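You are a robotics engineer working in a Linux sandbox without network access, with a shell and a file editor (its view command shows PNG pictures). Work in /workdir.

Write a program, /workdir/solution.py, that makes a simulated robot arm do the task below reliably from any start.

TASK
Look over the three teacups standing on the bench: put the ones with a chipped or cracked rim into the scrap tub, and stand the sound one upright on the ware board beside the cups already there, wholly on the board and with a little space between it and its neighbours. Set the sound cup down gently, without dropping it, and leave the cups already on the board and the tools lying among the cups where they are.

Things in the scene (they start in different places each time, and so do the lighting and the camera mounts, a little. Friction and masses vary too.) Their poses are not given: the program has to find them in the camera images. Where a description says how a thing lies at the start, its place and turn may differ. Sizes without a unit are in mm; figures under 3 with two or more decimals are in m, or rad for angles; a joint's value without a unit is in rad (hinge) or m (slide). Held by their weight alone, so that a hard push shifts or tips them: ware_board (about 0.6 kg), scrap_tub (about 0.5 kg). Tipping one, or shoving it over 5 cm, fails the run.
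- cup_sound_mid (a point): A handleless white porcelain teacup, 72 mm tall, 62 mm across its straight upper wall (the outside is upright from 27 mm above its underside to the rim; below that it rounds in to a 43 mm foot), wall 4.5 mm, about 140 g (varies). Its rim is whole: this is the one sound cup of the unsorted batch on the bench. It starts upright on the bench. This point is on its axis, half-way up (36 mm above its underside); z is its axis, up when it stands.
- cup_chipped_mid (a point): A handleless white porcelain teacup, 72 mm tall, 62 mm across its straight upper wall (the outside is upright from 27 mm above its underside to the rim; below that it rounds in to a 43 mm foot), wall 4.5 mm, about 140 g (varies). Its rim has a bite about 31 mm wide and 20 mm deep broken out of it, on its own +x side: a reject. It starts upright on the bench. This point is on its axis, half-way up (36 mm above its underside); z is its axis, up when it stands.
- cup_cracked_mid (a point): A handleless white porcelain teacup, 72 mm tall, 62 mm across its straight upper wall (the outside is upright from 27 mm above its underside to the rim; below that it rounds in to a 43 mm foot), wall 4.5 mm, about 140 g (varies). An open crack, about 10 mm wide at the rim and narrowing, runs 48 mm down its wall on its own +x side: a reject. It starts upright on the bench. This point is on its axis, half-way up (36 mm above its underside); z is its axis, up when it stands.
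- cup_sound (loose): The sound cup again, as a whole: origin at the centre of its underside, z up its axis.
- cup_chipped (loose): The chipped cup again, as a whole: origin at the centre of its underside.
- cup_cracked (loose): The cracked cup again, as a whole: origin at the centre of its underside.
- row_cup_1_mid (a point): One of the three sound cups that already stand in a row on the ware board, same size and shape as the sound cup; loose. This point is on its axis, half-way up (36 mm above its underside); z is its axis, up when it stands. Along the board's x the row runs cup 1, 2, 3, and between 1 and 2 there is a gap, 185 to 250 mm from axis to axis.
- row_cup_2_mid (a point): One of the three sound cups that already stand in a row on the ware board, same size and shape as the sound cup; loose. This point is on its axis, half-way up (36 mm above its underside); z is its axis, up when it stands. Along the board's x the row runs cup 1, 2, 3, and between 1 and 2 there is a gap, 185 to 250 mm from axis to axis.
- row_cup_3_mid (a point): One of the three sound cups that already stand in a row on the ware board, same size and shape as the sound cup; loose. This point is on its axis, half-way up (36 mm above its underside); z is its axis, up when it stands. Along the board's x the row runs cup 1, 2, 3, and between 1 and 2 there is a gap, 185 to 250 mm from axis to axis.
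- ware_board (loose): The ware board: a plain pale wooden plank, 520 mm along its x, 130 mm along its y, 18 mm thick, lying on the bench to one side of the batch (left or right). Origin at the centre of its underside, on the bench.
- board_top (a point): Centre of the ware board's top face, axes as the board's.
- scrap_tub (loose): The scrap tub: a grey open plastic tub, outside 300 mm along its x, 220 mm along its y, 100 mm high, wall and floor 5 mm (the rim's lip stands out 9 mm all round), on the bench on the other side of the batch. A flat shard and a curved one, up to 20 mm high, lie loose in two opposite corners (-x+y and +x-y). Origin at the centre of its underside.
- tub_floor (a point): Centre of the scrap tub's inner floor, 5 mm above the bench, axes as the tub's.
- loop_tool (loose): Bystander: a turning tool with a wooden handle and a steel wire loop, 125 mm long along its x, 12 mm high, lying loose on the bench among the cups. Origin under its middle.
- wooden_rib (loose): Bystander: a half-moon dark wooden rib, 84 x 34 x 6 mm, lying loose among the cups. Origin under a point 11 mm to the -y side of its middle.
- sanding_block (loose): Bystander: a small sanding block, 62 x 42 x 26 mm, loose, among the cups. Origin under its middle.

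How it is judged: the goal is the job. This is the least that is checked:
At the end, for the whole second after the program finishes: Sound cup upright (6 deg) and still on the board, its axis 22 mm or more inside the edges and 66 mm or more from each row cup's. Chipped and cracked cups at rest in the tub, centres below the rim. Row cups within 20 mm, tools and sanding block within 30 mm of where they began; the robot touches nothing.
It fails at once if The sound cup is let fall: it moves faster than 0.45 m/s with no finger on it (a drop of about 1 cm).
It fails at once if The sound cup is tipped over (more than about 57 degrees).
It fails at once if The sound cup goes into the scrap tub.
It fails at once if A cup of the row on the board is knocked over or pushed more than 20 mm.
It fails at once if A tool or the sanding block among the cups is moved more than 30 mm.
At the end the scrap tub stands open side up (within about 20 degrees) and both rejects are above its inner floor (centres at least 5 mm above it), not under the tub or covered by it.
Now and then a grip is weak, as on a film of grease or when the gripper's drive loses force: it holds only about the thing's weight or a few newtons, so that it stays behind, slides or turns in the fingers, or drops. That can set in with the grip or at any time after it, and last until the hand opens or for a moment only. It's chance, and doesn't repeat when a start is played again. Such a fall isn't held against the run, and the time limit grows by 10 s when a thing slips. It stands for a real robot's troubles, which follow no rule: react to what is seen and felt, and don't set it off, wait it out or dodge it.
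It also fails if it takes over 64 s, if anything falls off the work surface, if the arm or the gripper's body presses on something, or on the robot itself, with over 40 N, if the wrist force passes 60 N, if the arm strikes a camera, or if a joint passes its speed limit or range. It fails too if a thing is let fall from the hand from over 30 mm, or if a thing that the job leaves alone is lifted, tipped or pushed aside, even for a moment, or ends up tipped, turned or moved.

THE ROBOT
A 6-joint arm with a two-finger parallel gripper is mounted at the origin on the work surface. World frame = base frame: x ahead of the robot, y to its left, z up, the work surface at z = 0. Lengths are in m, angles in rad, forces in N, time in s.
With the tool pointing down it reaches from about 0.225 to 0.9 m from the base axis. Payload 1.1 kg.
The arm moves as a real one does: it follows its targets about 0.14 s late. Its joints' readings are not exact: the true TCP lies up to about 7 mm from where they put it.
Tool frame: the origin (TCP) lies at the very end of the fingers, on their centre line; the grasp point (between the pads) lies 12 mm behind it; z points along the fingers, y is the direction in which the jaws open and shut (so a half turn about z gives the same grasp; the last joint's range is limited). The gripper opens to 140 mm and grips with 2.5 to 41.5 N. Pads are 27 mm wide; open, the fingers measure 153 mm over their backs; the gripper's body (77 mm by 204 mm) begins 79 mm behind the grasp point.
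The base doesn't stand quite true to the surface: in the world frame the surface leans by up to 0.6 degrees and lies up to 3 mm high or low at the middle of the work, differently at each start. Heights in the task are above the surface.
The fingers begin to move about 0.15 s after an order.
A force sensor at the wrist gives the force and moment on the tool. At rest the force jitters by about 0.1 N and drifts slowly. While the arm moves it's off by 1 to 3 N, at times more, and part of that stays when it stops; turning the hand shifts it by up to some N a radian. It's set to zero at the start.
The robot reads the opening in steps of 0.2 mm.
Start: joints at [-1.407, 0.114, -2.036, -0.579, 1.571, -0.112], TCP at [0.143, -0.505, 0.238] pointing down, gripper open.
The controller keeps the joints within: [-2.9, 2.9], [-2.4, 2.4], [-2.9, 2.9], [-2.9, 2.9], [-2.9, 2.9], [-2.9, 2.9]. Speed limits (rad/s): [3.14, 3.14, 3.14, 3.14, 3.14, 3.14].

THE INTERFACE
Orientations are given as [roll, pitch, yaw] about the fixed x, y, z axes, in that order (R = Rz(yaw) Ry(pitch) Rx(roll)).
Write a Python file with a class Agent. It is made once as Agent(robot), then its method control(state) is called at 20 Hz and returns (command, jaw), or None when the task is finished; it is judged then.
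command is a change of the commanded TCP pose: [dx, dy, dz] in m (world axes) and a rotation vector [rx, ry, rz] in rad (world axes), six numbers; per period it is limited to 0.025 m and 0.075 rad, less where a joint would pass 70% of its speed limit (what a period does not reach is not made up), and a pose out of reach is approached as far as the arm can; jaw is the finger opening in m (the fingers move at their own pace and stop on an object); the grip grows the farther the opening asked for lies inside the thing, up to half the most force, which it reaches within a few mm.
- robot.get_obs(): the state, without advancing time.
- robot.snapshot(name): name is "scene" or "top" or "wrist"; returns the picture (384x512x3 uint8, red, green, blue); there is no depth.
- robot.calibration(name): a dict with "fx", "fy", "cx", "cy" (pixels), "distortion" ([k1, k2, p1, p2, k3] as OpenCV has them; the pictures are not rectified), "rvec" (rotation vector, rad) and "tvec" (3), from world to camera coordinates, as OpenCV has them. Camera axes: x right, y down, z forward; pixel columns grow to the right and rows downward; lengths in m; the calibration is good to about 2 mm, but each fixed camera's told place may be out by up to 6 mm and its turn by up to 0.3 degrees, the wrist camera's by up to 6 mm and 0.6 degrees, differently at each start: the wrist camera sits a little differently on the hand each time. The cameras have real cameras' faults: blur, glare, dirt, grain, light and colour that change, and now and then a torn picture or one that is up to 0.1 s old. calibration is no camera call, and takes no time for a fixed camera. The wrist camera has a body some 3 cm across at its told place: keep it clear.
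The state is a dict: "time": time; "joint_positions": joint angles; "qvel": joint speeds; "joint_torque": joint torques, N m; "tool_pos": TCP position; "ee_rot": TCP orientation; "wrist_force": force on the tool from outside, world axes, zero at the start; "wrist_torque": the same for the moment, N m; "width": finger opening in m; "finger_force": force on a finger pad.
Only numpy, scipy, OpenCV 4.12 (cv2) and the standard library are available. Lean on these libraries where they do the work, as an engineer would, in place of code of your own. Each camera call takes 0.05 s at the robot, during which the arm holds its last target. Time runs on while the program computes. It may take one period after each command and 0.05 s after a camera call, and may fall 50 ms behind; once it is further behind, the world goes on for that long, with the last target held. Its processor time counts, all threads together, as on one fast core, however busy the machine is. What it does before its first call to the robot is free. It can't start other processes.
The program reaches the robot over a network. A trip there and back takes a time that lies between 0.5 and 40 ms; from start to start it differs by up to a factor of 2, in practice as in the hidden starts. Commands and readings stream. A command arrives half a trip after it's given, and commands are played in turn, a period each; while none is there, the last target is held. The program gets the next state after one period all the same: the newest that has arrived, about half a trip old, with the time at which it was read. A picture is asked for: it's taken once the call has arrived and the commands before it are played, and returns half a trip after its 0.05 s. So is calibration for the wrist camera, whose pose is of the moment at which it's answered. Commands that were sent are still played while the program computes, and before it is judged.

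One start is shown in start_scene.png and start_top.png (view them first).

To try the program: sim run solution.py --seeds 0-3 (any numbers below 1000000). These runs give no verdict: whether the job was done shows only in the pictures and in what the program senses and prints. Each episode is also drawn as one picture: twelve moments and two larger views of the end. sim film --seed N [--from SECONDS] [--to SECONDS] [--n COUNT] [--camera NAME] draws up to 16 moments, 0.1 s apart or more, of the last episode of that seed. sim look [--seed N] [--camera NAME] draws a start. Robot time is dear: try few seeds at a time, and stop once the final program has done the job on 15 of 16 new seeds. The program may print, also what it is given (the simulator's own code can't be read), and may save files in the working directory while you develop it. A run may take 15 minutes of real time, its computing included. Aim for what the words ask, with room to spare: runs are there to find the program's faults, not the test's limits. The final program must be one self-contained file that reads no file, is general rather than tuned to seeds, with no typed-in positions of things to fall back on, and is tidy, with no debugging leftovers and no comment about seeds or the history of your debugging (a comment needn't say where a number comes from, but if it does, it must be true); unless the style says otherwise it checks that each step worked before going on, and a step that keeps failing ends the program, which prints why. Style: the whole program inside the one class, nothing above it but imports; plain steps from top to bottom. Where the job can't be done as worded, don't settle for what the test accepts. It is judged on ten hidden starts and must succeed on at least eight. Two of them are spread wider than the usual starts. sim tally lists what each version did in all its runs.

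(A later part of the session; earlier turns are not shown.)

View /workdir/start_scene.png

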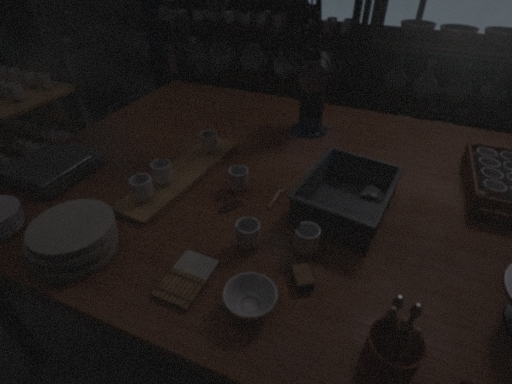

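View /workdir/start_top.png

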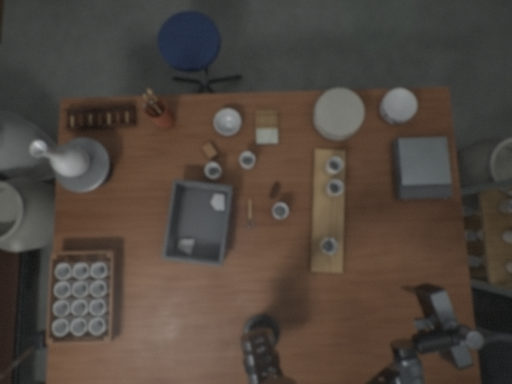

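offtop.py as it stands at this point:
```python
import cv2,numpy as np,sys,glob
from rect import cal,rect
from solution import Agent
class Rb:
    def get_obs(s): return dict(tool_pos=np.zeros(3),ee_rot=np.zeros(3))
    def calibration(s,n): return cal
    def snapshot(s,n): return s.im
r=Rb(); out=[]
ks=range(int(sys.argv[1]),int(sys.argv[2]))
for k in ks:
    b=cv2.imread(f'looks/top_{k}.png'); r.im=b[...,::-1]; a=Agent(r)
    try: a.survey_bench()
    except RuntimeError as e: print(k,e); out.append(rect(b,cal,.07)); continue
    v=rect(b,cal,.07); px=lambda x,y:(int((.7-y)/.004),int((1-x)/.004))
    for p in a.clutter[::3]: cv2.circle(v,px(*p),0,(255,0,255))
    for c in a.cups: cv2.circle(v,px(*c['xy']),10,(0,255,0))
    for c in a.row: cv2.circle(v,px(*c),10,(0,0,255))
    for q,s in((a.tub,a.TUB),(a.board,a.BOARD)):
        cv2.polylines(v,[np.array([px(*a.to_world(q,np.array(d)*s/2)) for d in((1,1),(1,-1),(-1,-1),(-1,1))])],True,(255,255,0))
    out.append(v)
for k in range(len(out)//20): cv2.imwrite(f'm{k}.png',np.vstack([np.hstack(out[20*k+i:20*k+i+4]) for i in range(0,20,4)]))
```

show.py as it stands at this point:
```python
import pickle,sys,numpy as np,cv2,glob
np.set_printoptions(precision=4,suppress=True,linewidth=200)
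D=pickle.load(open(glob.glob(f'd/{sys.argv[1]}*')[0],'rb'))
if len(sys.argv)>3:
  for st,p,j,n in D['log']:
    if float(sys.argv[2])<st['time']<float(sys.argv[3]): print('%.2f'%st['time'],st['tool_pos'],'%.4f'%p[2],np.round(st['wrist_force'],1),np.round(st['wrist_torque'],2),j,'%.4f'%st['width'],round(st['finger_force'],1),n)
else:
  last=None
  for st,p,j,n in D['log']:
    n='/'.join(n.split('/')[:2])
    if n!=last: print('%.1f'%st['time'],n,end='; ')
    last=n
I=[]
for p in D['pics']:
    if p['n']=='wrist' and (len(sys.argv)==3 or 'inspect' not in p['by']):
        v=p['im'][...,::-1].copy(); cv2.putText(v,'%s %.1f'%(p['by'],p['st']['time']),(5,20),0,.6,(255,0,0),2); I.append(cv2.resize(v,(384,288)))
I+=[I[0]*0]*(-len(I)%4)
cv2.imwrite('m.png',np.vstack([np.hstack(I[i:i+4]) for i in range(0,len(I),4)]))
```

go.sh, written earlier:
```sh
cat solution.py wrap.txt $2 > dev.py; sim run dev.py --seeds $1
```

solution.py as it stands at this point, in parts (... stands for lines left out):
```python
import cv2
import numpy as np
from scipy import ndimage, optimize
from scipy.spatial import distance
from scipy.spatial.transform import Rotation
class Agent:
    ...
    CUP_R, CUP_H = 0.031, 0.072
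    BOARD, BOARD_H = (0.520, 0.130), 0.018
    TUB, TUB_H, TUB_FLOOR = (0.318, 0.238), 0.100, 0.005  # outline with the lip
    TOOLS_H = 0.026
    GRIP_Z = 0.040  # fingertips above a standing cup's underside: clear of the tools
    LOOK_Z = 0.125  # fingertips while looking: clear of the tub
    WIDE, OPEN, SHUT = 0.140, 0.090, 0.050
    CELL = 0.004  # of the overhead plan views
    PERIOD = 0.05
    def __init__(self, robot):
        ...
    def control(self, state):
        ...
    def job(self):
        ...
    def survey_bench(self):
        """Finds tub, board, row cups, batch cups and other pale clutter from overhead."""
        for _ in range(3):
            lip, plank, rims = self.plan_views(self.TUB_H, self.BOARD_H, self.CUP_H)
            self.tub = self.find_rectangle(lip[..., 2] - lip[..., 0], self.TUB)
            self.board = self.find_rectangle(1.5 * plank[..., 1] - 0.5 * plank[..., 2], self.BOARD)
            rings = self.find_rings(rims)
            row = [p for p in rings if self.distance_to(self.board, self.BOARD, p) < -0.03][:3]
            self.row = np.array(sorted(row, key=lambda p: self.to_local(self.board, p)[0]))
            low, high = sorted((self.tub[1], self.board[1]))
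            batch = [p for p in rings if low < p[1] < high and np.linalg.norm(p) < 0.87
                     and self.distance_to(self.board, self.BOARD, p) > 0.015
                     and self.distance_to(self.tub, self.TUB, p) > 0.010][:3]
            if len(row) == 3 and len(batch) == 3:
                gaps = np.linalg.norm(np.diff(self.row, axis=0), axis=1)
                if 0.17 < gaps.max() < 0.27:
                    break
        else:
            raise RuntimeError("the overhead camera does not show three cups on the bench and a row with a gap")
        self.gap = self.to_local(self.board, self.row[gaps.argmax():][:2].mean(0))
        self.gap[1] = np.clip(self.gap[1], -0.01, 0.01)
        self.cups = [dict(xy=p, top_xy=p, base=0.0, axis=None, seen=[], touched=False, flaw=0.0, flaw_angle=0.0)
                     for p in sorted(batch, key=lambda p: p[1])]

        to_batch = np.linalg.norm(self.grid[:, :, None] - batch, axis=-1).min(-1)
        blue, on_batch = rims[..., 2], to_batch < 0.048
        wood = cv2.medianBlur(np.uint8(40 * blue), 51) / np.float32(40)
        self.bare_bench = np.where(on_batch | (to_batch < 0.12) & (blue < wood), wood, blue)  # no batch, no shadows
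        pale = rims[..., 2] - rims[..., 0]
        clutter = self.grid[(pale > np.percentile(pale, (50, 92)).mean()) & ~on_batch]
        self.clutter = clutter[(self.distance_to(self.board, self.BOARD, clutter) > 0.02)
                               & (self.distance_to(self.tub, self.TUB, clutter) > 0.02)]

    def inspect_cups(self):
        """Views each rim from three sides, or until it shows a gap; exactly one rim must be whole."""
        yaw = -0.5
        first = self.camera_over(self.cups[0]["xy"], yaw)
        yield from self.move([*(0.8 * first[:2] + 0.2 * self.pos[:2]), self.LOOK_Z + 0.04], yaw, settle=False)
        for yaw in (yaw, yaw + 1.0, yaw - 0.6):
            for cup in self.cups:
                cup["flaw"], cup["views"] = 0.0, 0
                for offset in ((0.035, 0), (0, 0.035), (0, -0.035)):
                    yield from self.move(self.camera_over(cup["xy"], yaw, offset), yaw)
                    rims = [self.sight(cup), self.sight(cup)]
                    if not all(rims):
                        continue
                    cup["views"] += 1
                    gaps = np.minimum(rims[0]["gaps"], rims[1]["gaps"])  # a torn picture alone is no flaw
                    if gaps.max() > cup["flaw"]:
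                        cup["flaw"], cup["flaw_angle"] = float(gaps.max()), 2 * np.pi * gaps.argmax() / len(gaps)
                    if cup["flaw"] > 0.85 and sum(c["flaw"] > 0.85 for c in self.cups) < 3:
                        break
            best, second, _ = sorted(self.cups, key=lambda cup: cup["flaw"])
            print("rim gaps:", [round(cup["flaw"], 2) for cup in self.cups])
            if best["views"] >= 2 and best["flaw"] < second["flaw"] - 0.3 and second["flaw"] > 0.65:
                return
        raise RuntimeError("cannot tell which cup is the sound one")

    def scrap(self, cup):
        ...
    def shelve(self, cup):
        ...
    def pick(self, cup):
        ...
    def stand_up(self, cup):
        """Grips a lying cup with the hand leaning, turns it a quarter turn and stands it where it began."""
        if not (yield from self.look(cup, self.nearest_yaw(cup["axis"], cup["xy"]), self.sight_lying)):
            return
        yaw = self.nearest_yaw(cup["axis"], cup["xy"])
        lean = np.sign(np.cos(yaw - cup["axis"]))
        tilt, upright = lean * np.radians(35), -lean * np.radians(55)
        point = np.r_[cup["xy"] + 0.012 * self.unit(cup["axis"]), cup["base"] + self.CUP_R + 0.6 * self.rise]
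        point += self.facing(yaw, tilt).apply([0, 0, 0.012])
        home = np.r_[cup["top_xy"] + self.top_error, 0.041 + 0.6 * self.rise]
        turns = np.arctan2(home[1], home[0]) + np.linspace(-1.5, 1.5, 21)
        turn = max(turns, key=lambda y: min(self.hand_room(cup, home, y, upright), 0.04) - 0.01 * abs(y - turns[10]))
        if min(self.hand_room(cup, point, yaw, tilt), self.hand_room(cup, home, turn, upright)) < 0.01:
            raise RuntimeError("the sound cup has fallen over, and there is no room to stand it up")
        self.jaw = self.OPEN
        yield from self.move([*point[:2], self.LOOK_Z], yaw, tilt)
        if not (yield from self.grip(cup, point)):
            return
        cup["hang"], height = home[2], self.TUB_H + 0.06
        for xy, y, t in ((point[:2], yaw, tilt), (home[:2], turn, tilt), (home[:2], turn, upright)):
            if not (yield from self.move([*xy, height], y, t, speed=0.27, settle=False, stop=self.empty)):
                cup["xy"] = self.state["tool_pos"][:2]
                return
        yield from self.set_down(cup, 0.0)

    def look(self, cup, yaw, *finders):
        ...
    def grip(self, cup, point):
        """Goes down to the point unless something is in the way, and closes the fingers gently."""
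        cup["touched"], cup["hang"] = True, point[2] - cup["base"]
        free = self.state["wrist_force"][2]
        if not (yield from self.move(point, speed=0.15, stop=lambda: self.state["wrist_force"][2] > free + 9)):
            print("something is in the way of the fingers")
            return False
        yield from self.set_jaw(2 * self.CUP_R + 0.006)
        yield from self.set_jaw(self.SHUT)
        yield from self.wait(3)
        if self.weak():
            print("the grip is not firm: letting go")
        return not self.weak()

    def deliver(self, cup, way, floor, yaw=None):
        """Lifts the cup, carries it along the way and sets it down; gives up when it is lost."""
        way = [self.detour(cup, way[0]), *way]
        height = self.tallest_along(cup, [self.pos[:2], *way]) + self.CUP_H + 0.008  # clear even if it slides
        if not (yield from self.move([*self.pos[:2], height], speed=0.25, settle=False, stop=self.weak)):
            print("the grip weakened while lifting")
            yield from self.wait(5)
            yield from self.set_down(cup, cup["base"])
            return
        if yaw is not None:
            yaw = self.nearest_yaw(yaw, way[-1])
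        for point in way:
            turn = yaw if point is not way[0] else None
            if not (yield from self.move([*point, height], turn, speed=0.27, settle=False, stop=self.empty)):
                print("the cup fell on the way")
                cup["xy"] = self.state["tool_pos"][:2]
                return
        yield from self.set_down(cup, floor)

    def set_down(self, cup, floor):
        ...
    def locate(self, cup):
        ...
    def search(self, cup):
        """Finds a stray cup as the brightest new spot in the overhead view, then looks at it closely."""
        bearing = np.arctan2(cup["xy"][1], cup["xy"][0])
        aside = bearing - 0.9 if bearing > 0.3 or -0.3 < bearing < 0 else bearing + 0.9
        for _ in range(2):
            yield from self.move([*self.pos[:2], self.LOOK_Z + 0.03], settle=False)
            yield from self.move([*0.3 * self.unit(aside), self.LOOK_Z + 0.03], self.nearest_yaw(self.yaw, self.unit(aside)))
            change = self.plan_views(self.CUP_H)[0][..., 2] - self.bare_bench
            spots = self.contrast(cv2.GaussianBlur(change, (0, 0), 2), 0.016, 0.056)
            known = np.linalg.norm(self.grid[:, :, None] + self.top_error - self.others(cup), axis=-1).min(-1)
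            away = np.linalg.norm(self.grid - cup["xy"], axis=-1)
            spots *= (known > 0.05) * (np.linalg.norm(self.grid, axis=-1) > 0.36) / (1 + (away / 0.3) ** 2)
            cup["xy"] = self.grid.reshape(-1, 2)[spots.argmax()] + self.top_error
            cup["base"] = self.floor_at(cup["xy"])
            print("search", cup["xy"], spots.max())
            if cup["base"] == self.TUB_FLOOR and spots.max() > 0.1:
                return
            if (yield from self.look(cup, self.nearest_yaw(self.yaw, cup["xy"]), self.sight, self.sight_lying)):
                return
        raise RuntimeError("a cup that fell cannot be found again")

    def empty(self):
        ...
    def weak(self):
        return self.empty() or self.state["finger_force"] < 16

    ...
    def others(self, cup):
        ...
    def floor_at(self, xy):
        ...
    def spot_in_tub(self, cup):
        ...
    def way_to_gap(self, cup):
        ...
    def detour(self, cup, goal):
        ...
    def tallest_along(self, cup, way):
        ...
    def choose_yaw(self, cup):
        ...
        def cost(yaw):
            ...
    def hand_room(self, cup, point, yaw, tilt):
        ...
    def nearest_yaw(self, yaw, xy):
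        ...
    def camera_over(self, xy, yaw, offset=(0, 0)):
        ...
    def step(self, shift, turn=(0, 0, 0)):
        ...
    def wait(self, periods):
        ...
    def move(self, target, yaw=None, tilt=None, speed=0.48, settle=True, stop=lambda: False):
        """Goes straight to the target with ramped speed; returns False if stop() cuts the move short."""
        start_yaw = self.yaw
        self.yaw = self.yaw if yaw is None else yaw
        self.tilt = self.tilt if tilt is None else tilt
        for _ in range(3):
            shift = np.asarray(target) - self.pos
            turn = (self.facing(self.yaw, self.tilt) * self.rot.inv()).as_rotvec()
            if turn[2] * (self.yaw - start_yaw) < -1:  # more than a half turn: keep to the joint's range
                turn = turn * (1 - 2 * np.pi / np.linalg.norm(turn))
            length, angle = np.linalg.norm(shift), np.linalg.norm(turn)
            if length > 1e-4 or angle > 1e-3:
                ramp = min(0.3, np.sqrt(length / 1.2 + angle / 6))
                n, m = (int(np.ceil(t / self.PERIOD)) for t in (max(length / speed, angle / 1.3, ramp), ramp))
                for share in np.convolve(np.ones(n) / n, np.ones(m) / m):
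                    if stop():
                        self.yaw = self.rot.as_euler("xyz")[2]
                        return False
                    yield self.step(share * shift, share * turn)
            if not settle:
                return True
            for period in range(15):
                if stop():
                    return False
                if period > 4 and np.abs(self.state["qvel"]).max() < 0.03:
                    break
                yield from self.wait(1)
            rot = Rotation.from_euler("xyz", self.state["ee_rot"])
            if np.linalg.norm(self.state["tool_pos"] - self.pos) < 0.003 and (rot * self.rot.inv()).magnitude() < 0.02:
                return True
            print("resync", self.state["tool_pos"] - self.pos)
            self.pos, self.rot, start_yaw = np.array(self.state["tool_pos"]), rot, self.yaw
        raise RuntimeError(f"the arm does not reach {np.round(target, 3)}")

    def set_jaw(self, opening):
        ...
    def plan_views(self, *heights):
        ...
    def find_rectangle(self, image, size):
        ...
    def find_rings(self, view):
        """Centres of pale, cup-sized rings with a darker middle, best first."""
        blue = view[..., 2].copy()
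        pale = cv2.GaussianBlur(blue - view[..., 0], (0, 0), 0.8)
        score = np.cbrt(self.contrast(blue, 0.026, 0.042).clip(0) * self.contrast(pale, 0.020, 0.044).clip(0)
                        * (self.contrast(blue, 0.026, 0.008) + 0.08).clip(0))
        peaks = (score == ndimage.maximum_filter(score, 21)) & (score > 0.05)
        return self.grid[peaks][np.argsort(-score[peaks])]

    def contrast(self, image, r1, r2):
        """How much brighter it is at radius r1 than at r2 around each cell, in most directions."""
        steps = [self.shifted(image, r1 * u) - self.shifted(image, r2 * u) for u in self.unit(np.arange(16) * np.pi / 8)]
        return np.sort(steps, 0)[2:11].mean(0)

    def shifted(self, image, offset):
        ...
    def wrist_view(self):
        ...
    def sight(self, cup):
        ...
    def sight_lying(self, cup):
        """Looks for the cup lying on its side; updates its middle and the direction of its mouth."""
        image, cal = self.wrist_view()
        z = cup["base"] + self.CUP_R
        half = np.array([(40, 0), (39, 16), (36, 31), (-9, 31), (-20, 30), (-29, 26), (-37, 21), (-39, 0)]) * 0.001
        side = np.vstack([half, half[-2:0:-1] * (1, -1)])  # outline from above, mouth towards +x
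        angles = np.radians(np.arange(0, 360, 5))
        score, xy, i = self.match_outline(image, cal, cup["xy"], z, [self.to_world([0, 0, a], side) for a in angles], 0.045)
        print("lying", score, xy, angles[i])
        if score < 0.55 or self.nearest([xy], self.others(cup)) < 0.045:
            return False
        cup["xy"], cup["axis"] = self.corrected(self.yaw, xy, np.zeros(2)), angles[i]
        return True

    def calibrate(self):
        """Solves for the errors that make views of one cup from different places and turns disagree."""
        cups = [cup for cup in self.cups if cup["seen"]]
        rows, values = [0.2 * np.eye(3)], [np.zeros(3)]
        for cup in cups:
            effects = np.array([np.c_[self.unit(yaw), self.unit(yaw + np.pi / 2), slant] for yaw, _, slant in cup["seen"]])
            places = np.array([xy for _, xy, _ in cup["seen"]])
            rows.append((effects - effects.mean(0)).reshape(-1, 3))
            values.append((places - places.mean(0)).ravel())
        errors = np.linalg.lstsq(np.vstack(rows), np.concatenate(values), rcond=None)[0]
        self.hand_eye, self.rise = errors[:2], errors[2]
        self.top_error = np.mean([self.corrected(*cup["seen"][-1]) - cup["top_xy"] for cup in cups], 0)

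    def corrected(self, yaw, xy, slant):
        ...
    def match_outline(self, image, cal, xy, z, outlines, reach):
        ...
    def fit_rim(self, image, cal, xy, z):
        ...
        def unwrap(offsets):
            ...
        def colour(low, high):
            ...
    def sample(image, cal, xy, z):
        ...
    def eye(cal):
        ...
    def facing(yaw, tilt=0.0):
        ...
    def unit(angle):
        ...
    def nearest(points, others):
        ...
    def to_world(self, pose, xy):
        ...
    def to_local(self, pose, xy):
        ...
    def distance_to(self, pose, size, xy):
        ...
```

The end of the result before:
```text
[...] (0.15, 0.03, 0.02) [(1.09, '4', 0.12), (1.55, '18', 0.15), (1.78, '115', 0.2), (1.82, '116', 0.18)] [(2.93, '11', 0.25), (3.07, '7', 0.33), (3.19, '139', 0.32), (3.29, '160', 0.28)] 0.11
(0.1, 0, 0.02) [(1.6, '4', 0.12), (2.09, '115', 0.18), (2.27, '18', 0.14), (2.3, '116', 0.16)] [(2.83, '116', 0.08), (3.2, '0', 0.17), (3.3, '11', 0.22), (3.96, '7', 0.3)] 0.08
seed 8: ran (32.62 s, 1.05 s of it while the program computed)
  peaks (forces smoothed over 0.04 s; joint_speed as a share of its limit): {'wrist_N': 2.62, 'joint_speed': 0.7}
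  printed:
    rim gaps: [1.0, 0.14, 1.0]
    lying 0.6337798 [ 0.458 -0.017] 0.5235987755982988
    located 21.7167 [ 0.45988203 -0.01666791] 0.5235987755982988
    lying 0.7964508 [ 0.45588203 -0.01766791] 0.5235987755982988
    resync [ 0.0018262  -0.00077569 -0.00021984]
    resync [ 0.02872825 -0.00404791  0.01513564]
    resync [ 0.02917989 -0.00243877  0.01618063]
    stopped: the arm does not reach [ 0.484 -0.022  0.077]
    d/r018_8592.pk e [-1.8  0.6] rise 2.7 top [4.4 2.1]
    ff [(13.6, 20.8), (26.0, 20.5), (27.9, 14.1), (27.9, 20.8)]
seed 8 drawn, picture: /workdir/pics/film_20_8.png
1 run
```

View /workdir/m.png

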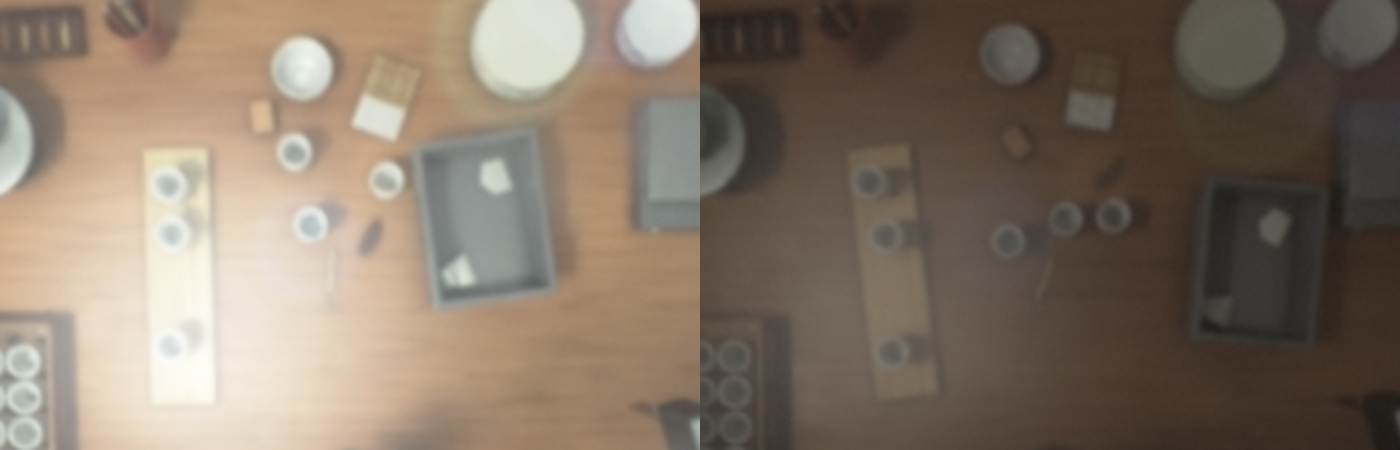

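```bash
cd /workdir; python3 - <<'E'
import pickle,glob,numpy as np
np.set_printoptions(precision=3,suppress=True,linewidth=200)
D=pickle.load(open(glob.glob('d/r018*')[0],'rb'))
for st,p,j,n in D['log'][::4]:
    if st['time']>22: print('%.1f'%st['time'],st['tool_pos'],p,st['ee_rot'],st['joint_positions'],n[7:])
E
```

View /workdir/pics/film_20_8.png

```text
22.2 [ 0.382 -0.067  0.126] [ 0.397 -0.063  0.125] [ 3.141 -0.002  0.5  ] [-0.327  0.065 -2.521 -1.016  1.572 -0.828] shelve/stand_up/look/move
22.4 [ 0.397 -0.064  0.126] [ 0.422 -0.056  0.125] [ 3.14  -0.004  0.508] [-0.307  0.093 -2.486 -1.012  1.572 -0.815] shelve/stand_up/look/move
22.6 [ 0.42  -0.058  0.126] [ 0.422 -0.056  0.125] [ 3.141 -0.003  0.522] [-0.277  0.139 -2.432 -1.002  1.572 -0.799] shelve/stand_up/look/move/wait
23.1 [ 0.422 -0.057  0.126] [ 0.426 -0.052  0.125] [ 3.141 -0.002  0.523] [-0.273  0.141 -2.426 -0.998  1.572 -0.796] shelve/stand_up/move
23.4 [ 0.426 -0.053  0.125] [ 0.44  -0.038  0.125] [-3.141  0.066  0.521] [-0.237  0.153 -2.38  -0.914  1.526 -0.757] shelve/stand_up/move
23.6 [ 0.44  -0.039  0.126] [ 0.456 -0.022  0.125] [-3.139  0.263  0.521] [-0.14   0.213 -2.224 -0.655  1.413 -0.643] shelve/stand_up/move
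23.8 [ 0.456 -0.023  0.126] [ 0.462 -0.015  0.125] [-3.139  0.486  0.524] [-0.051  0.317 -2.031 -0.358  1.317 -0.52 ] shelve/stand_up/move
23.9 [ 0.463 -0.015  0.125] [ 0.462 -0.015  0.125] [-3.14   0.595  0.526] [-0.015  0.378 -1.933 -0.213  1.279 -0.462] shelve/stand_up/move/wait
24.1 [ 0.462 -0.015  0.126] [ 0.462 -0.015  0.124] [-3.141  0.608  0.524] [-0.013  0.382 -1.925 -0.196  1.274 -0.454] shelve/stand_up/grip/move
24.4 [ 0.463 -0.016  0.125] [ 0.462 -0.015  0.107] [3.141 0.608 0.523] [-0.013  0.383 -1.924 -0.198  1.274 -0.454] shelve/stand_up/grip/move
24.6 [ 0.463 -0.016  0.108] [ 0.462 -0.015  0.078] [3.14  0.606 0.523] [-0.013  0.412 -1.939 -0.243  1.274 -0.454] shelve/stand_up/grip/move
24.8 [ 0.462 -0.016  0.079] [ 0.462 -0.015  0.048] [-3.141  0.609  0.524] [-0.013  0.464 -1.961 -0.313  1.274 -0.454] shelve/stand_up/grip/move
24.9 [ 0.462 -0.016  0.05 ] [ 0.462 -0.015  0.026] [-3.141  0.61   0.524] [-0.013  0.52  -1.978 -0.386  1.274 -0.454] shelve/stand_up/grip/move
25.1 [ 0.462 -0.016  0.028] [ 0.462 -0.015  0.023] [-3.14   0.611  0.525] [-0.013  0.565 -1.987 -0.439  1.274 -0.454] shelve/stand_up/grip/move/wait
25.4 [ 0.462 -0.016  0.024] [ 0.462 -0.015  0.023] [3.141 0.609 0.523] [-0.013  0.574 -1.989 -0.452  1.274 -0.454] shelve/stand_up/grip/set_jaw/wait
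25.6 [ 0.463 -0.016  0.024] [ 0.462 -0.015  0.023] [3.141 0.608 0.523] [-0.013  0.574 -1.989 -0.453  1.274 -0.454] shelve/stand_up/grip/set_jaw/wait
25.8 [ 0.462 -0.016  0.024] [ 0.462 -0.015  0.023] [3.141 0.608 0.523] [-0.013  0.574 -1.989 -0.453  1.274 -0.454] shelve/stand_up/grip/set_jaw/wait
25.9 [ 0.462 -0.016  0.024] [ 0.462 -0.015  0.023] [3.141 0.609 0.523] [-0.013  0.574 -1.989 -0.453  1.274 -0.454] shelve/stand_up/grip/set_jaw/wait
26.1 [ 0.462 -0.016  0.024] [ 0.462 -0.015  0.023] [3.141 0.609 0.523] [-0.013  0.574 -1.989 -0.453  1.274 -0.454] shelve/stand_up/grip/wait
26.4 [ 0.462 -0.016  0.024] [ 0.462 -0.015  0.044] [3.141 0.609 0.524] [-0.013  0.574 -1.989 -0.452  1.274 -0.454] shelve/stand_up/move
26.6 [ 0.46  -0.016  0.043] [ 0.462 -0.015  0.091] [-3.138  0.615  0.526] [-0.013  0.534 -1.984 -0.401  1.274 -0.454] shelve/stand_up/move
26.8 [ 0.461 -0.016  0.089] [ 0.462 -0.015  0.139] [-3.141  0.611  0.524] [-0.013  0.445 -1.955 -0.288  1.274 -0.454] shelve/stand_up/move
26.9 [ 0.462 -0.016  0.136] [ 0.462 -0.015  0.16 ] [3.14  0.608 0.523] [-0.013  0.364 -1.914 -0.169  1.274 -0.454] shelve/stand_up/move
27.1 [ 0.463 -0.015  0.159] [ 0.466 -0.016  0.16 ] [3.14  0.607 0.517] [-0.013  0.331 -1.888 -0.109  1.276 -0.449] shelve/stand_up/move
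27.4 [ 0.466 -0.015  0.16 ] [ 0.476 -0.019  0.16 ] [-3.142  0.609  0.416] [-0.034  0.345 -1.853 -0.067  1.319 -0.378] shelve/stand_up/move
27.6 [ 0.475 -0.019  0.16 ] [ 0.483 -0.021  0.16 ] [3.142 0.608 0.19 ] [-0.086  0.378 -1.792 -0.009  1.414 -0.228] shelve/stand_up/move
27.8 [ 0.482 -0.022  0.16 ] [ 0.484 -0.022  0.16 ] [3.141 0.609 0.006] [-0.129  0.398 -1.756  0.022  1.493 -0.111] shelve/stand_up/move
27.9 [ 0.485 -0.022  0.159] [ 0.484 -0.022  0.16 ] [ 3.141  0.573 -0.041] [-0.141  0.385 -1.777 -0.021  1.516 -0.084] shelve/stand_up/move
28.1 [ 0.486 -0.022  0.159] [ 0.484 -0.022  0.16 ] [ 3.141  0.396 -0.045] [-0.147  0.298 -1.921 -0.254  1.531 -0.095] shelve/stand_up/move
28.4 [ 0.486 -0.022  0.16 ] [ 0.484 -0.022  0.16 ] [ 3.141  0.149 -0.045] [-0.158  0.203 -2.121 -0.605  1.554 -0.112] shelve/stand_up/move
28.6 [ 0.486 -0.022  0.16 ] [ 0.484 -0.022  0.16 ] [-3.141 -0.102 -0.045] [-0.173  0.166 -2.313 -1.009  1.584 -0.127] shelve/stand_up/move
28.8 [ 0.486 -0.022  0.161] [ 0.484 -0.022  0.16 ] [-3.141 -0.334 -0.045] [-0.189  0.215 -2.47  -1.445  1.618 -0.136] shelve/stand_up/move
28.9 [ 0.487 -0.022  0.16 ] [ 0.484 -0.022  0.16 ] [-3.141 -0.532 -0.046] [-0.206  0.354 -2.575 -1.884  1.652 -0.138] shelve/stand_up/move
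29.1 [ 0.488 -0.023  0.159] [ 0.484 -0.022  0.16 ] [-3.141 -0.711 -0.046] [-0.223  0.557 -2.629 -2.318  1.687 -0.135] shelve/stand_up/move
29.4 [ 0.486 -0.023  0.155] [ 0.484 -0.022  0.14 ] [-3.139 -0.806 -0.047] [-0.233  0.702 -2.641 -2.569  1.707 -0.13 ] shelve/stand_up/set_down/move
29.6 [ 0.487 -0.022  0.141] [ 0.484 -0.022  0.097] [ 3.141 -0.828 -0.045] [-0.234  0.797 -2.631 -2.675  1.71  -0.129] shelve/stand_up/set_down/move
29.8 [ 0.487 -0.022  0.098] [ 0.484 -0.022  0.077] [-3.14  -0.822 -0.046] [-0.234  0.97  -2.592 -2.804  1.71  -0.129] shelve/stand_up/set_down/move
29.9 [ 0.486 -0.022  0.076] [ 0.484 -0.022  0.077] [-3.139 -0.82  -0.046] [-0.234  1.054 -2.566 -2.861  1.71  -0.129] shelve/stand_up/set_down/move/wait
30.1 [ 0.486 -0.023  0.077] [ 0.486 -0.022  0.077] [-3.141 -0.826 -0.046] [-0.235  1.058 -2.564 -2.869  1.71  -0.129] shelve/stand_up/set_down/move
30.4 [ 0.49  -0.023  0.079] [ 0.485 -0.022  0.077] [-3.14  -0.851 -0.046] [-0.236  1.069 -2.552 -2.892  1.714 -0.126] shelve/stand_up/set_down/move
30.6 [ 0.51  -0.026  0.09 ] [ 0.484 -0.022  0.077] [-3.14  -0.913 -0.047] [-0.236  1.063 -2.501 -2.898  1.722 -0.116] shelve/stand_up/set_down/move/wait
30.8 [ 0.513 -0.026  0.092] [ 0.508 -0.025  0.089] [-3.139 -0.925 -0.047] [-0.234  1.061 -2.493 -2.899  1.723 -0.114] shelve/stand_up/set_down/move
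30.9 [ 0.513 -0.025  0.092] [ 0.486 -0.022  0.078] [-3.138 -0.925 -0.046] [-0.233  1.06  -2.493 -2.899  1.723 -0.114] shelve/stand_up/set_down/move
31.1 [ 0.514 -0.024  0.093] [ 0.484 -0.022  0.077] [-3.139 -0.927 -0.044] [-0.232  1.059 -2.493 -2.899  1.723 -0.114] shelve/stand_up/set_down/move/wait
```

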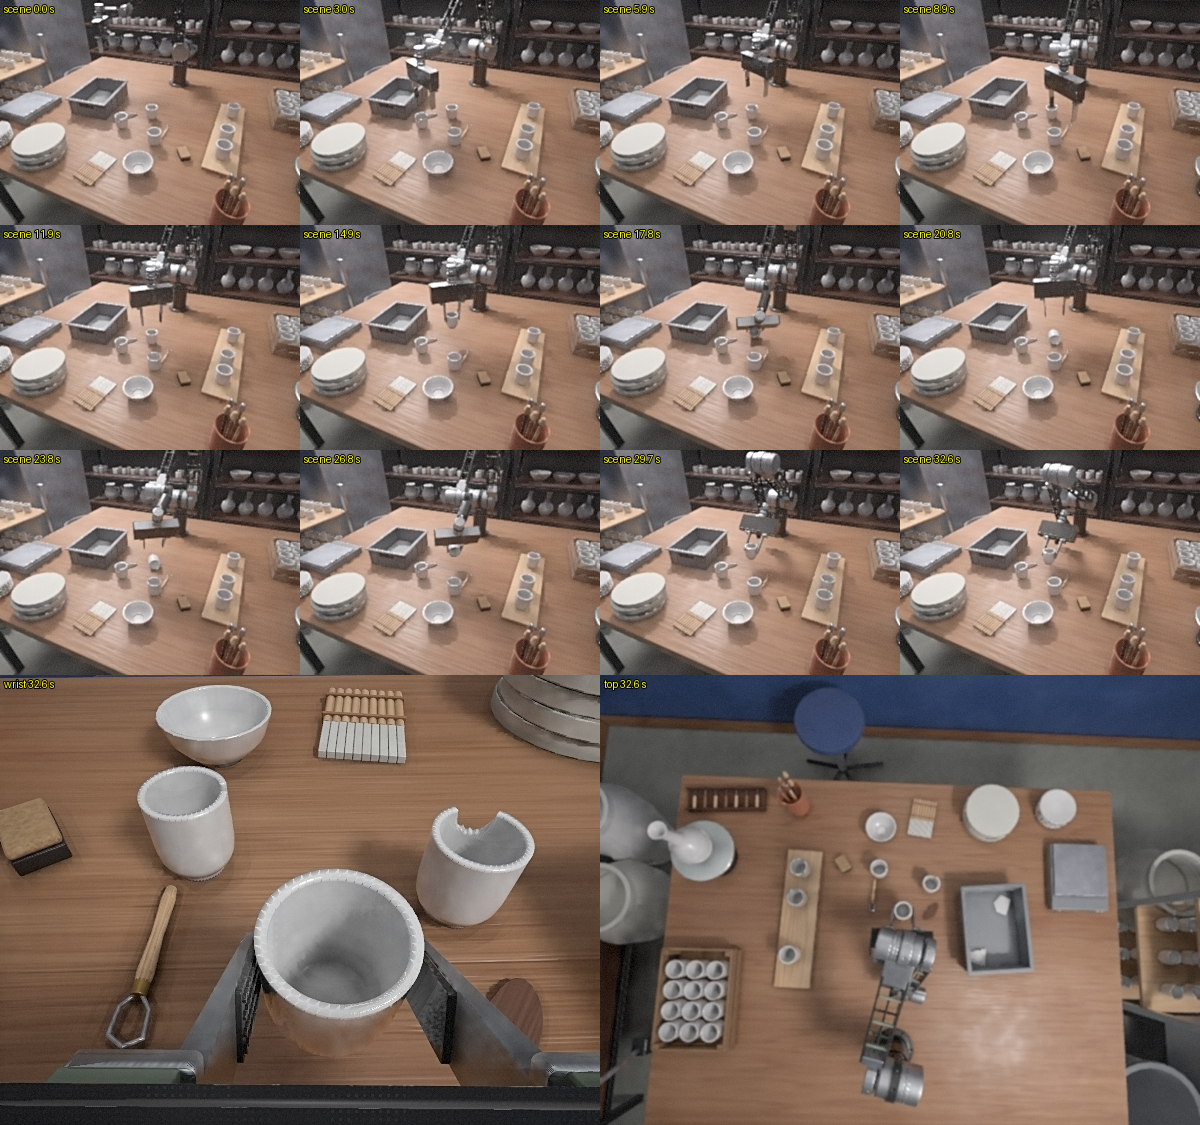

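```bash
cd /workdir; python3 - <<'E'
s=open('solution.py').read()
def rep(a,b):
    global s
    assert s.count(a)==1,a
    s=s.replace(a,b)
rep('''        lean = np.sign(np.cos(yaw - cup["axis"]))
        tilt, upright = lean * np.radians(35), -lean * np.radians(55)
''','''        leans = np.radians([55, -35])  # the fourth joint lets the fingers point outwards only a little
        tilt, upright = leans if np.cos(yaw - cup["axis"]) > 0 else leans[::-1]
''')
rep('''self.top_error, 0.041 + 0.6 * self.rise]''','''self.top_error, self.GRIP_Z + 0.6 * self.rise]''')
rep('''                n, m = (int(np.ceil(t / self.PERIOD)) for t in (max(length / speed, angle / 1.3, ramp), ramp))
''','''                cruise = max(length / speed, angle / 1.3, np.linalg.norm(turn[:2]) / 0.85, ramp)
                n, m = int(np.ceil(cruise / self.PERIOD)), int(np.ceil(ramp / self.PERIOD))
''')
rep('''        score = np.cbrt(self.contrast(blue, 0.026, 0.042).clip(0) * self.contrast(pale, 0.020, 0.044).clip(0)
                        * (self.contrast(blue, 0.026, 0.008) + 0.08).clip(0))
        peaks = (score == ndimage.maximum_filter(score, 21)) & (score > 0.05)
''','''        cues = [self.contrast(blue, 0.026, 0.042) + 0.06,  # the allowances let glare wash out a cue
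                self.contrast(pale, 0.020, 0.044) + 0.02,
                self.contrast(blue, 0.026, 0.008) + 0.03]
        score = np.cbrt(np.clip(cues, 0, None).prod(0))
        peaks = (score == ndimage.maximum_filter(score, 21)) & (score > 0.045)
''')
open('solution.py','w').write(s)
E
python3 offtop.py 100 180
(echo "DY=-0.03;YAW=0.5;TILT=0.8"; cat tip.txt) > x.txt; sh go.sh 8 x.txt;(echo "DY=0.0;YAW=-0.6;TILT=-0.62"; sed 's/0.42,np/0.48,np/; s/yield from s.set_jaw(.12)/yield from s.move([*g,.075]); yield from s.set_jaw(.12)/' tip.txt) > x.txt; sh go.sh 13 x.txt
```

```text
seed 8: ran (24.76 s, 1.0 s of it while the program computed)
  peaks (forces smoothed over 0.04 s; joint_speed as a share of its limit): {'wrist_N': 2.63, 'joint_speed': 0.54}
  printed:
    rim gaps: [1.0, 0.15, 1.0]
    lying 0.63212144 [ 0.458 -0.017] 0.5235987755982988
    located 22.125 [ 0.45988206 -0.01666009] 0.5235987755982988
    lying 0.79666275 [ 0.45588206 -0.01766009] 0.5235987755982988
    stopped: the sound cup has fallen over, and there is no room to stand it up
    d/r019_10606.pk e [-1.8  0.6] rise 2.6 top [4.5 2.1]
    ff [(13.5, 20.8)]
seed 8 drawn, picture: /workdir/pics/film_21_8.png
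1 run
seed 13: ran (18.18 s, 0.59 s of it while the program computed)
  peaks (forces smoothed over 0.04 s; joint_speed as a share of its limit): {'wrist_N': 43.08, 'joint_speed': 0.62}
  printed:
    rim gaps: [1.0, 0.22, 1.0]
    resync [ 0.00281282 -0.00104195  0.00671029]
    resync [2.86852613e-03 1.63808386e-05 5.55422272e-03]
    resync [-0.00325156  0.0019629  -0.00871343]
    stopped: the arm does not reach [0.48  0.038 0.05 ]
    d/r020_12368.pk e [ 0.2 -4.3] rise 4.8 top [ -8.4 -10.6]
    ff [(11.3, 20.8)]
seed 13 drawn, picture: /workdir/pics/film_22_13.png
1 run
```

```bash
cd /workdir; cat > tip.txt <<'E'
_B2=Agent
class Agent(_B2):
    def scrap(s,cup):
        if SCRAP and not getattr(s,'once',0): s.once=1; yield from _B2.scrap(s,cup)
    def shelve(s,cup):
        yield from s.pick(cup)
        g=s.pos[:2].copy()
        yield from s.move([*g,.12],settle=False)
        yield from s.move([*g,.12],YAW,settle=False)
        yield from s.move([*g,.09],tilt=TILT,settle=False)
        yield from s.move([*g,.062],speed=.1)
        yield from s.set_jaw(.12)
        yield from s.locate(cup)
        print('located',s.state['time'],cup['xy'],cup['axis'])
        yield from _B2.shelve(s,cup)
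E
(echo "SCRAP=0;YAW=-0.3;TILT=0.8"; cat tip.txt) > x.txt; sh go.sh 1 x.txt;(echo "SCRAP=0;YAW=0.6;TILT=-0.7"; cat tip.txt) > x.txt; sh go.sh 1 x.txt
```

```text
seed 1: ran (58.65 s, 1.42 s of it while the program computed)
  peaks (forces smoothed over 0.04 s; joint_speed as a share of its limit): {'wrist_N': 6.9, 'joint_speed': 0.52}
  printed:
    rim gaps: [1.0, 1.0, 0.12]
    lying 0.6159561 [0.61882495 0.15847858] 6.021385919380437
    located 18.95 [0.62052234 0.15432844] 6.021385919380437
    lying 0.7767578 [0.61552234 0.15832844] 6.021385919380437
    the grip is not firm: letting go
    lying 0.79387033 [0.61637699 0.15924616] 6.021385919380437
    lying 0.7965228 [0.61623164 0.15916387] 6.021385919380437
    set down -0.001
    the grip is not firm: letting go
    set down 0.0003
    done: both rejects are in the tub and the sound cup stands on the board
    d/r021_13818.pk e [-2.8  3.5] rise 1.5 top [  8.  -13.2]
    ff [(11.2, 20.7), (23.9, 20.6), (32.3, 20.7), (45.0, 20.7), (45.1, 15.6), (49.8, 20.7)]
seed 1 drawn, picture: /workdir/pics/film_23_1.png
1 run
seed 1: ran (20.69 s, 1.02 s of it while the program computed)
  peaks (forces smoothed over 0.04 s; joint_speed as a share of its limit): {'wrist_N': 2.68, 'joint_speed': 0.5}
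  printed:
    rim gaps: [1.0, 1.0, 0.12]
    lying 0.6666024 [0.53182726 0.1244767 ] 3.6651914291880923
    located 17.975 [0.53613698 0.12322312] 3.6651914291880923
    lying 0.75516236 [0.53613698 0.12822312] 3.7524578917878086
    stopped: the sound cup has fallen over, and there is no room to stand it up
    d/r022_15945.pk e [-2.8  3.5] rise 1.5 top [  8.  -13.2]
    ff [(11.2, 20.7)]
seed 1 drawn, picture: /workdir/pics/film_24_1.png
1 run
```

```bash
cd /workdir; python3 show.py r021 23.6 24.6 | cut -c1-130;  python3 show.py r021 44.8 45.8 | cut -c1-130
```

View /workdir/pics/film_23_1.png

```text
23.61 [0.6197 0.1534 0.0254] 0.0250 [ 0.4  0.5 -0.5] [-0.13 -0.59  0.01] 0.05 0.0685 0.0 shelve/shelve/stand_up/grip/set_jaw/wait
23.66 [0.6197 0.1534 0.0254] 0.0250 [ 0.5  0.1 -0.4] [-0.12 -0.59  0.  ] 0.05 0.0681 0.0 shelve/shelve/stand_up/grip/set_jaw/wait
23.71 [0.6197 0.1534 0.0254] 0.0250 [ 0.6  0.5 -0.4] [-0.12 -0.58  0.01] 0.05 0.0681 0.0 shelve/shelve/stand_up/grip/set_jaw/wait
23.76 [0.6197 0.1534 0.0254] 0.0250 [ 0.4  0.6 -0.3] [-0.12 -0.59  0.01] 0.05 0.0681 0.0 shelve/shelve/stand_up/grip/set_jaw/wait
23.81 [0.6197 0.1534 0.0254] 0.0250 [ 0.5  0.5 -0.3] [-0.11 -0.59  0.  ] 0.05 0.0655 0.0 shelve/shelve/stand_up/grip/set_jaw/wait
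23.86 [0.6197 0.1534 0.0254] 0.0250 [ 0.2  0.6 -0.3] [-0.12 -0.57  0.  ] 0.05 0.0622 20.6 shelve/shelve/stand_up/grip/set_jaw/wait
23.91 [0.6197 0.1534 0.0254] 0.0250 [ 0.4  0.5 -0.2] [-0.1  -0.55  0.  ] 0.05 0.0622 20.6 shelve/shelve/stand_up/grip/wait
23.96 [0.6197 0.1534 0.0254] 0.0250 [0.6 0.3 0.3] [-0.1  -0.43  0.01] 0.05 0.0622 20.6 shelve/shelve/stand_up/grip/wait
24.01 [0.6197 0.1534 0.0254] 0.0250 [0.3 0.3 0.6] [-0.08 -0.45  0.01] 0.05 0.0622 20.6 shelve/shelve/stand_up/grip/wait
24.06 [0.6197 0.1534 0.0254] 0.0250 [ 0.5  0.5 -0.2] [-0.13 -0.55  0.01] 0.09 0.0620 14.6 shelve/shelve/locate/set_jaw/wait
24.11 [0.6197 0.1534 0.0254] 0.0250 [0.7 0.7 0.4] [-0.09 -0.48 -0.01] 0.09 0.0620 12.4 shelve/shelve/locate/set_jaw/wait
24.16 [0.6197 0.1535 0.0254] 0.0250 [0.7 0.5 0.6] [-0.05 -0.46 -0.06] 0.09 0.0620 12.2 shelve/shelve/locate/set_jaw/wait
24.21 [0.6197 0.1535 0.0254] 0.0250 [0.7 0.6 0.7] [-0.07 -0.45 -0.04] 0.09 0.0620 12.2 shelve/shelve/locate/set_jaw/wait
24.26 [0.6196 0.1534 0.0253] 0.0250 [ 0.6  0.3 -0.4] [-0.12 -0.6  -0.  ] 0.09 0.0643 0.0 shelve/shelve/locate/set_jaw/wait
24.31 [0.6195 0.1534 0.0251] 0.0250 [ 0.6  0.3 -0.4] [-0.12 -0.58  0.  ] 0.09 0.0723 0.0 shelve/shelve/locate/set_jaw/wait
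24.36 [0.6194 0.1534 0.025 ] 0.0250 [ 0.5  0.3 -0.6] [-0.13 -0.58  0.01] 0.09 0.0820 0.0 shelve/shelve/locate/set_jaw/wait
24.41 [0.6194 0.1534 0.025 ] 0.0250 [ 0.4  0.5 -0.6] [-0.13 -0.58 -0.01] 0.09 0.0871 0.0 shelve/shelve/locate/set_jaw/wait
24.46 [0.6194 0.1534 0.025 ] 0.0250 [ 0.3  0.5 -0.4] [-0.12 -0.6   0.01] 0.09 0.0891 0.0 shelve/shelve/locate/set_jaw/wait
24.51 [0.6194 0.1534 0.025 ] 0.0274 [ 0.6  0.6 -0.5] [-0.12 -0.58  0.01] 0.09 0.0897 0.0 shelve/shelve/locate/move
24.56 [0.6194 0.1534 0.025 ] 0.0322 [ 0.4  0.5 -0.5] [-0.1  -0.57  0.  ] 0.09 0.0899 0.0 shelve/shelve/locate/move
44.82 [0.5687 0.1522 0.0414] 0.0409 [0.2 0.4 0.1] [ 0.03 -0.02  0.02] 0.05 0.0681 0.0 shelve/shelve/pick/grip/set_jaw/wait
44.87 [0.5686 0.1522 0.0413] 0.0409 [0.2 0.5 0.1] [ 0.04 -0.01  0.  ] 0.05 0.0681 0.0 shelve/shelve/pick/grip/set_jaw/wait
44.92 [0.5685 0.1522 0.0412] 0.0409 [0.1 0.6 0.1] [ 0.01 -0.03  0.02] 0.05 0.0655 0.0 shelve/shelve/pick/grip/set_jaw/wait
44.97 [0.5686 0.1522 0.0412] 0.0409 [0.2 0.2 0.5] [-0.04 -0.01  0.02] 0.05 0.0620 20.7 shelve/shelve/pick/grip/set_jaw/wait
45.02 [0.5686 0.1522 0.0412] 0.0409 [0.2 0.5 0.9] [0.03 0.02 0.  ] 0.05 0.0620 20.7 shelve/shelve/pick/grip/wait
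45.07 [0.5686 0.1522 0.0412] 0.0409 [0.  0.6 0.9] [0.03 0.   0.01] 0.05 0.0620 20.7 shelve/shelve/pick/grip/wait
45.12 [0.5685 0.1523 0.0412] 0.0409 [0.1 0.9 0.5] [ 0.04 -0.03 -0.  ] 0.05 0.0620 15.6 shelve/shelve/pick/grip/wait
45.17 [0.5685 0.1523 0.0412] 0.0409 [0.2 0.9 0.9] [ 0.1   0.01 -0.01] 0.09 0.0620 6.1 shelve/shelve/locate/set_jaw/wait
45.22 [0.5685 0.1523 0.0411] 0.0409 [0.  0.7 1. ] [0.1  0.02 0.  ] 0.09 0.0620 5.5 shelve/shelve/locate/set_jaw/wait
45.27 [0.5685 0.1523 0.0411] 0.0409 [0.1 0.7 0.8] [ 0.1  -0.    0.01] 0.09 0.0620 5.4 shelve/shelve/locate/set_jaw/wait
45.32 [0.5685 0.1523 0.0411] 0.0409 [0.1 0.7 0.8] [0.09 0.   0.01] 0.09 0.0620 5.4 shelve/shelve/locate/set_jaw/wait
45.37 [0.5685 0.1523 0.0411] 0.0409 [0.2 0.7 0.4] [ 0.03  0.01 -0.01] 0.09 0.0645 0.0 shelve/shelve/locate/set_jaw/wait
45.42 [0.5685 0.1523 0.041 ] 0.0409 [0.3 0.5 0.3] [ 0.03 -0.01  0.02] 0.09 0.0723 0.0 shelve/shelve/locate/set_jaw/wait
45.47 [0.5685 0.1523 0.041 ] 0.0409 [0.2 0.7 0.4] [ 0.02 -0.01 -0.  ] 0.09 0.0820 0.0 shelve/shelve/locate/set_jaw/wait
45.52 [0.5685 0.1523 0.041 ] 0.0409 [0.2 0.6 0. ] [ 0.02 -0.02  0.01] 0.09 0.0871 0.0 shelve/shelve/locate/set_jaw/wait
45.57 [0.5685 0.1523 0.041 ] 0.0409 [0.3 0.5 0.2] [ 0.03 -0.01  0.01] 0.09 0.0891 0.0 shelve/shelve/locate/set_jaw/wait
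45.62 [0.5685 0.1523 0.041 ] 0.0432 [0.1 0.6 0.2] [ 0.03 -0.    0.01] 0.09 0.0897 0.0 shelve/shelve/locate/move
45.67 [0.5685 0.1523 0.041 ] 0.0479 [0.1 0.6 0.2] [ 0.03 -0.04 -0.  ] 0.09 0.0899 0.0 shelve/shelve/locate/move
45.72 [0.5685 0.1523 0.041 ] 0.0549 [0.3 0.5 0.2] [ 0.03 -0.02  0.02] 0.09 0.0899 0.0 shelve/shelve/locate/move
45.77 [0.5682 0.1522 0.0414] 0.0643 [ 0.1  0.4 -0.3] [ 0.02 -0.03  0.02] 0.09 0.0899 0.0 shelve/shelve/locate/move
```

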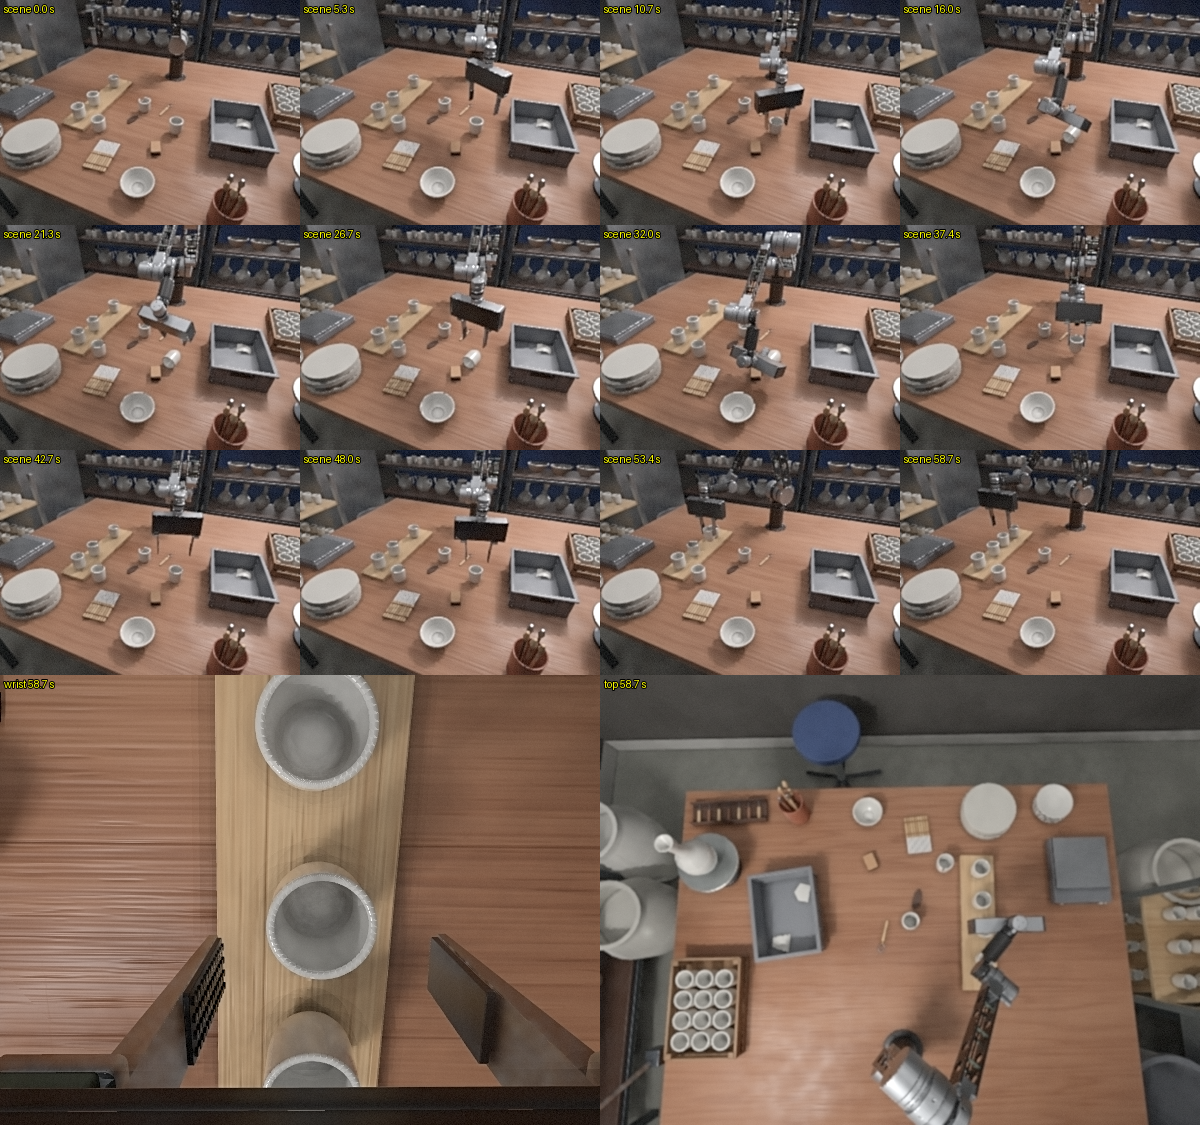

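```bash
cd /workdir; python3 - <<'E'
import re
s=open('solution.py').read()
def rep(a,b):
    global s
    assert s.count(a)==1,a
    s=s.replace(a,b)
s=re.sub(r' *print\("(set down|lying|search|resync)".*\n','',s)
rep('''        yield from self.wait(3)
''','')
rep('''        if yaw is not None:
            yaw = self.nearest_yaw(yaw, way[-1])
        for point in way:
            turn = yaw if point is not way[0] else None
''','''        bearing = np.arctan2(way[-1][1], way[-1][0])
        yaw = np.clip(self.yaw, bearing - 2.2, bearing + 2.2) if yaw is None else self.nearest_yaw(yaw, way[-1])
        for point in way:
            turn = None if point is way[0] else yaw
''')
rep('''        yaw = -0.5
        first = self.camera_over(self.cups[0]["xy"], yaw)
        yield from self.move([*(0.8 * first[:2] + 0.2 * self.pos[:2]), self.LOOK_Z + 0.04], yaw, settle=False)
        for yaw in (yaw, yaw + 1.0, yaw - 0.6):
''','''        approach = 0.8 * self.camera_over(self.cups[0]["xy"], -0.5)[:2] + 0.2 * self.pos[:2]
        yield from self.move([*approach, self.LOOK_Z + 0.04], -0.5, settle=False)
        for yaw, aside in ((-0.5, 0.035), (0.3, 0.05), (-1.0, 0.025)):  # other views if the first leave doubt
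''')
rep('((0.035, 0), (0, 0.035), (0, -0.035))','((aside, 0), (0, aside), (0, -aside))')
rep('''        aside = bearing - 0.9 if bearing > 0.3 or -0.3 < bearing < 0 else bearing + 0.9
''','''        aside = self.unit(bearing - 0.9 if bearing > 0.3 or -0.3 < bearing < 0 else bearing + 0.9)  # out of view
''')
rep('''[*0.3 * self.unit(aside), self.LOOK_Z + 0.03], self.nearest_yaw(self.yaw, self.unit(aside)))''','''[*(0.3 * aside), self.LOOK_Z + 0.03], self.nearest_yaw(self.yaw, aside))''')
rep('''            effects = np.array([np.c_[self.unit(yaw), self.unit(yaw + np.pi / 2), slant] for yaw, _, slant in cup["seen"]])
            places = np.array([xy for _, xy, _ in cup["seen"]])
''','''            yaws, places, slants = map(np.array, zip(*cup["seen"]))
            effects = np.stack([self.unit(yaws), self.unit(yaws + np.pi / 2), slants], -1)
''')
rep('''        steps = [self.shifted(image, r1 * u) - self.shifted(image, r2 * u) for u in self.unit(np.arange(16) * np.pi / 8)]
''','''        spokes = self.unit(np.arange(16) * np.pi / 8)
        steps = [self.shifted(image, r1 * u) - self.shifted(image, r2 * u) for u in spokes]
''')
rep('''        score, xy, i = self.match_outline(image, cal, cup["xy"], z, [self.to_world([0, 0, a], side) for a in angles], 0.045)
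''','''        outlines = [self.to_world([0, 0, angle], side) for angle in angles]
        score, xy, i = self.match_outline(image, cal, cup["xy"], z, outlines, 0.045)
''')
rep('''        self.cups = [dict(''','''        # base: height it rests at; axis: direction of its mouth if it lies; seen: sightings before it was touched
        self.cups = [dict(''')
rep('''        cup["touched"], cup["hang"] = True, point[2] - cup["base"]
''','''        cup["touched"] = True
        cup["hang"] = point[2] - cup["base"]  # how far it reaches below the fingertips
''')
rep('''        return self.empty() or self.state["finger_force"] < 16''','''        return self.empty() or self.state["finger_force"] < 16  # a full grip reads about 21 N''')
open('solution.py','w').write(s)
E
awk 'length>120' solution.py
(echo "WHICH=4; WHEN=14"; cat drop.txt; cat <<'E'
_B3=Agent
class Agent(_B3):
    j=0
    def weak(s):
        if s.nd==1:
            s.j+=1
            if s.j>5: return True
        return _B3.weak(s)
    def locate(s,cup):
        if s.nd==1: s.j=-999
        return _B3.locate(s,cup)
E
) > x.txt; sh go.sh 10 x.txt
```

```text
seed 10: ran (51.59 s, 0.64 s of it while the program computed)
  peaks (forces smoothed over 0.04 s; joint_speed as a share of its limit): {'wrist_N': 8.95, 'joint_speed': 0.52}
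  printed:
    rim gaps: [1.0, 0.09, 0.99]
    the grip weakened while lifting
    forced drop 40.0833 [0.51958446 0.05938818 0.10644806]
    the cup fell on the way
    done: both rejects are in the tub and the sound cup stands on the board
    d/r023_17434.pk e [-3.6  3.5] rise 0.3 top [ 0.6 -6.8]
    ff [(10.7, 20.8), (17.9, 20.8), (27.9, 20.8), (38.6, 20.8), (40.3, 0.0), (44.7, 20.7)]
seed 10 drawn, picture: /workdir/pics/film_25_10.png
1 run
```

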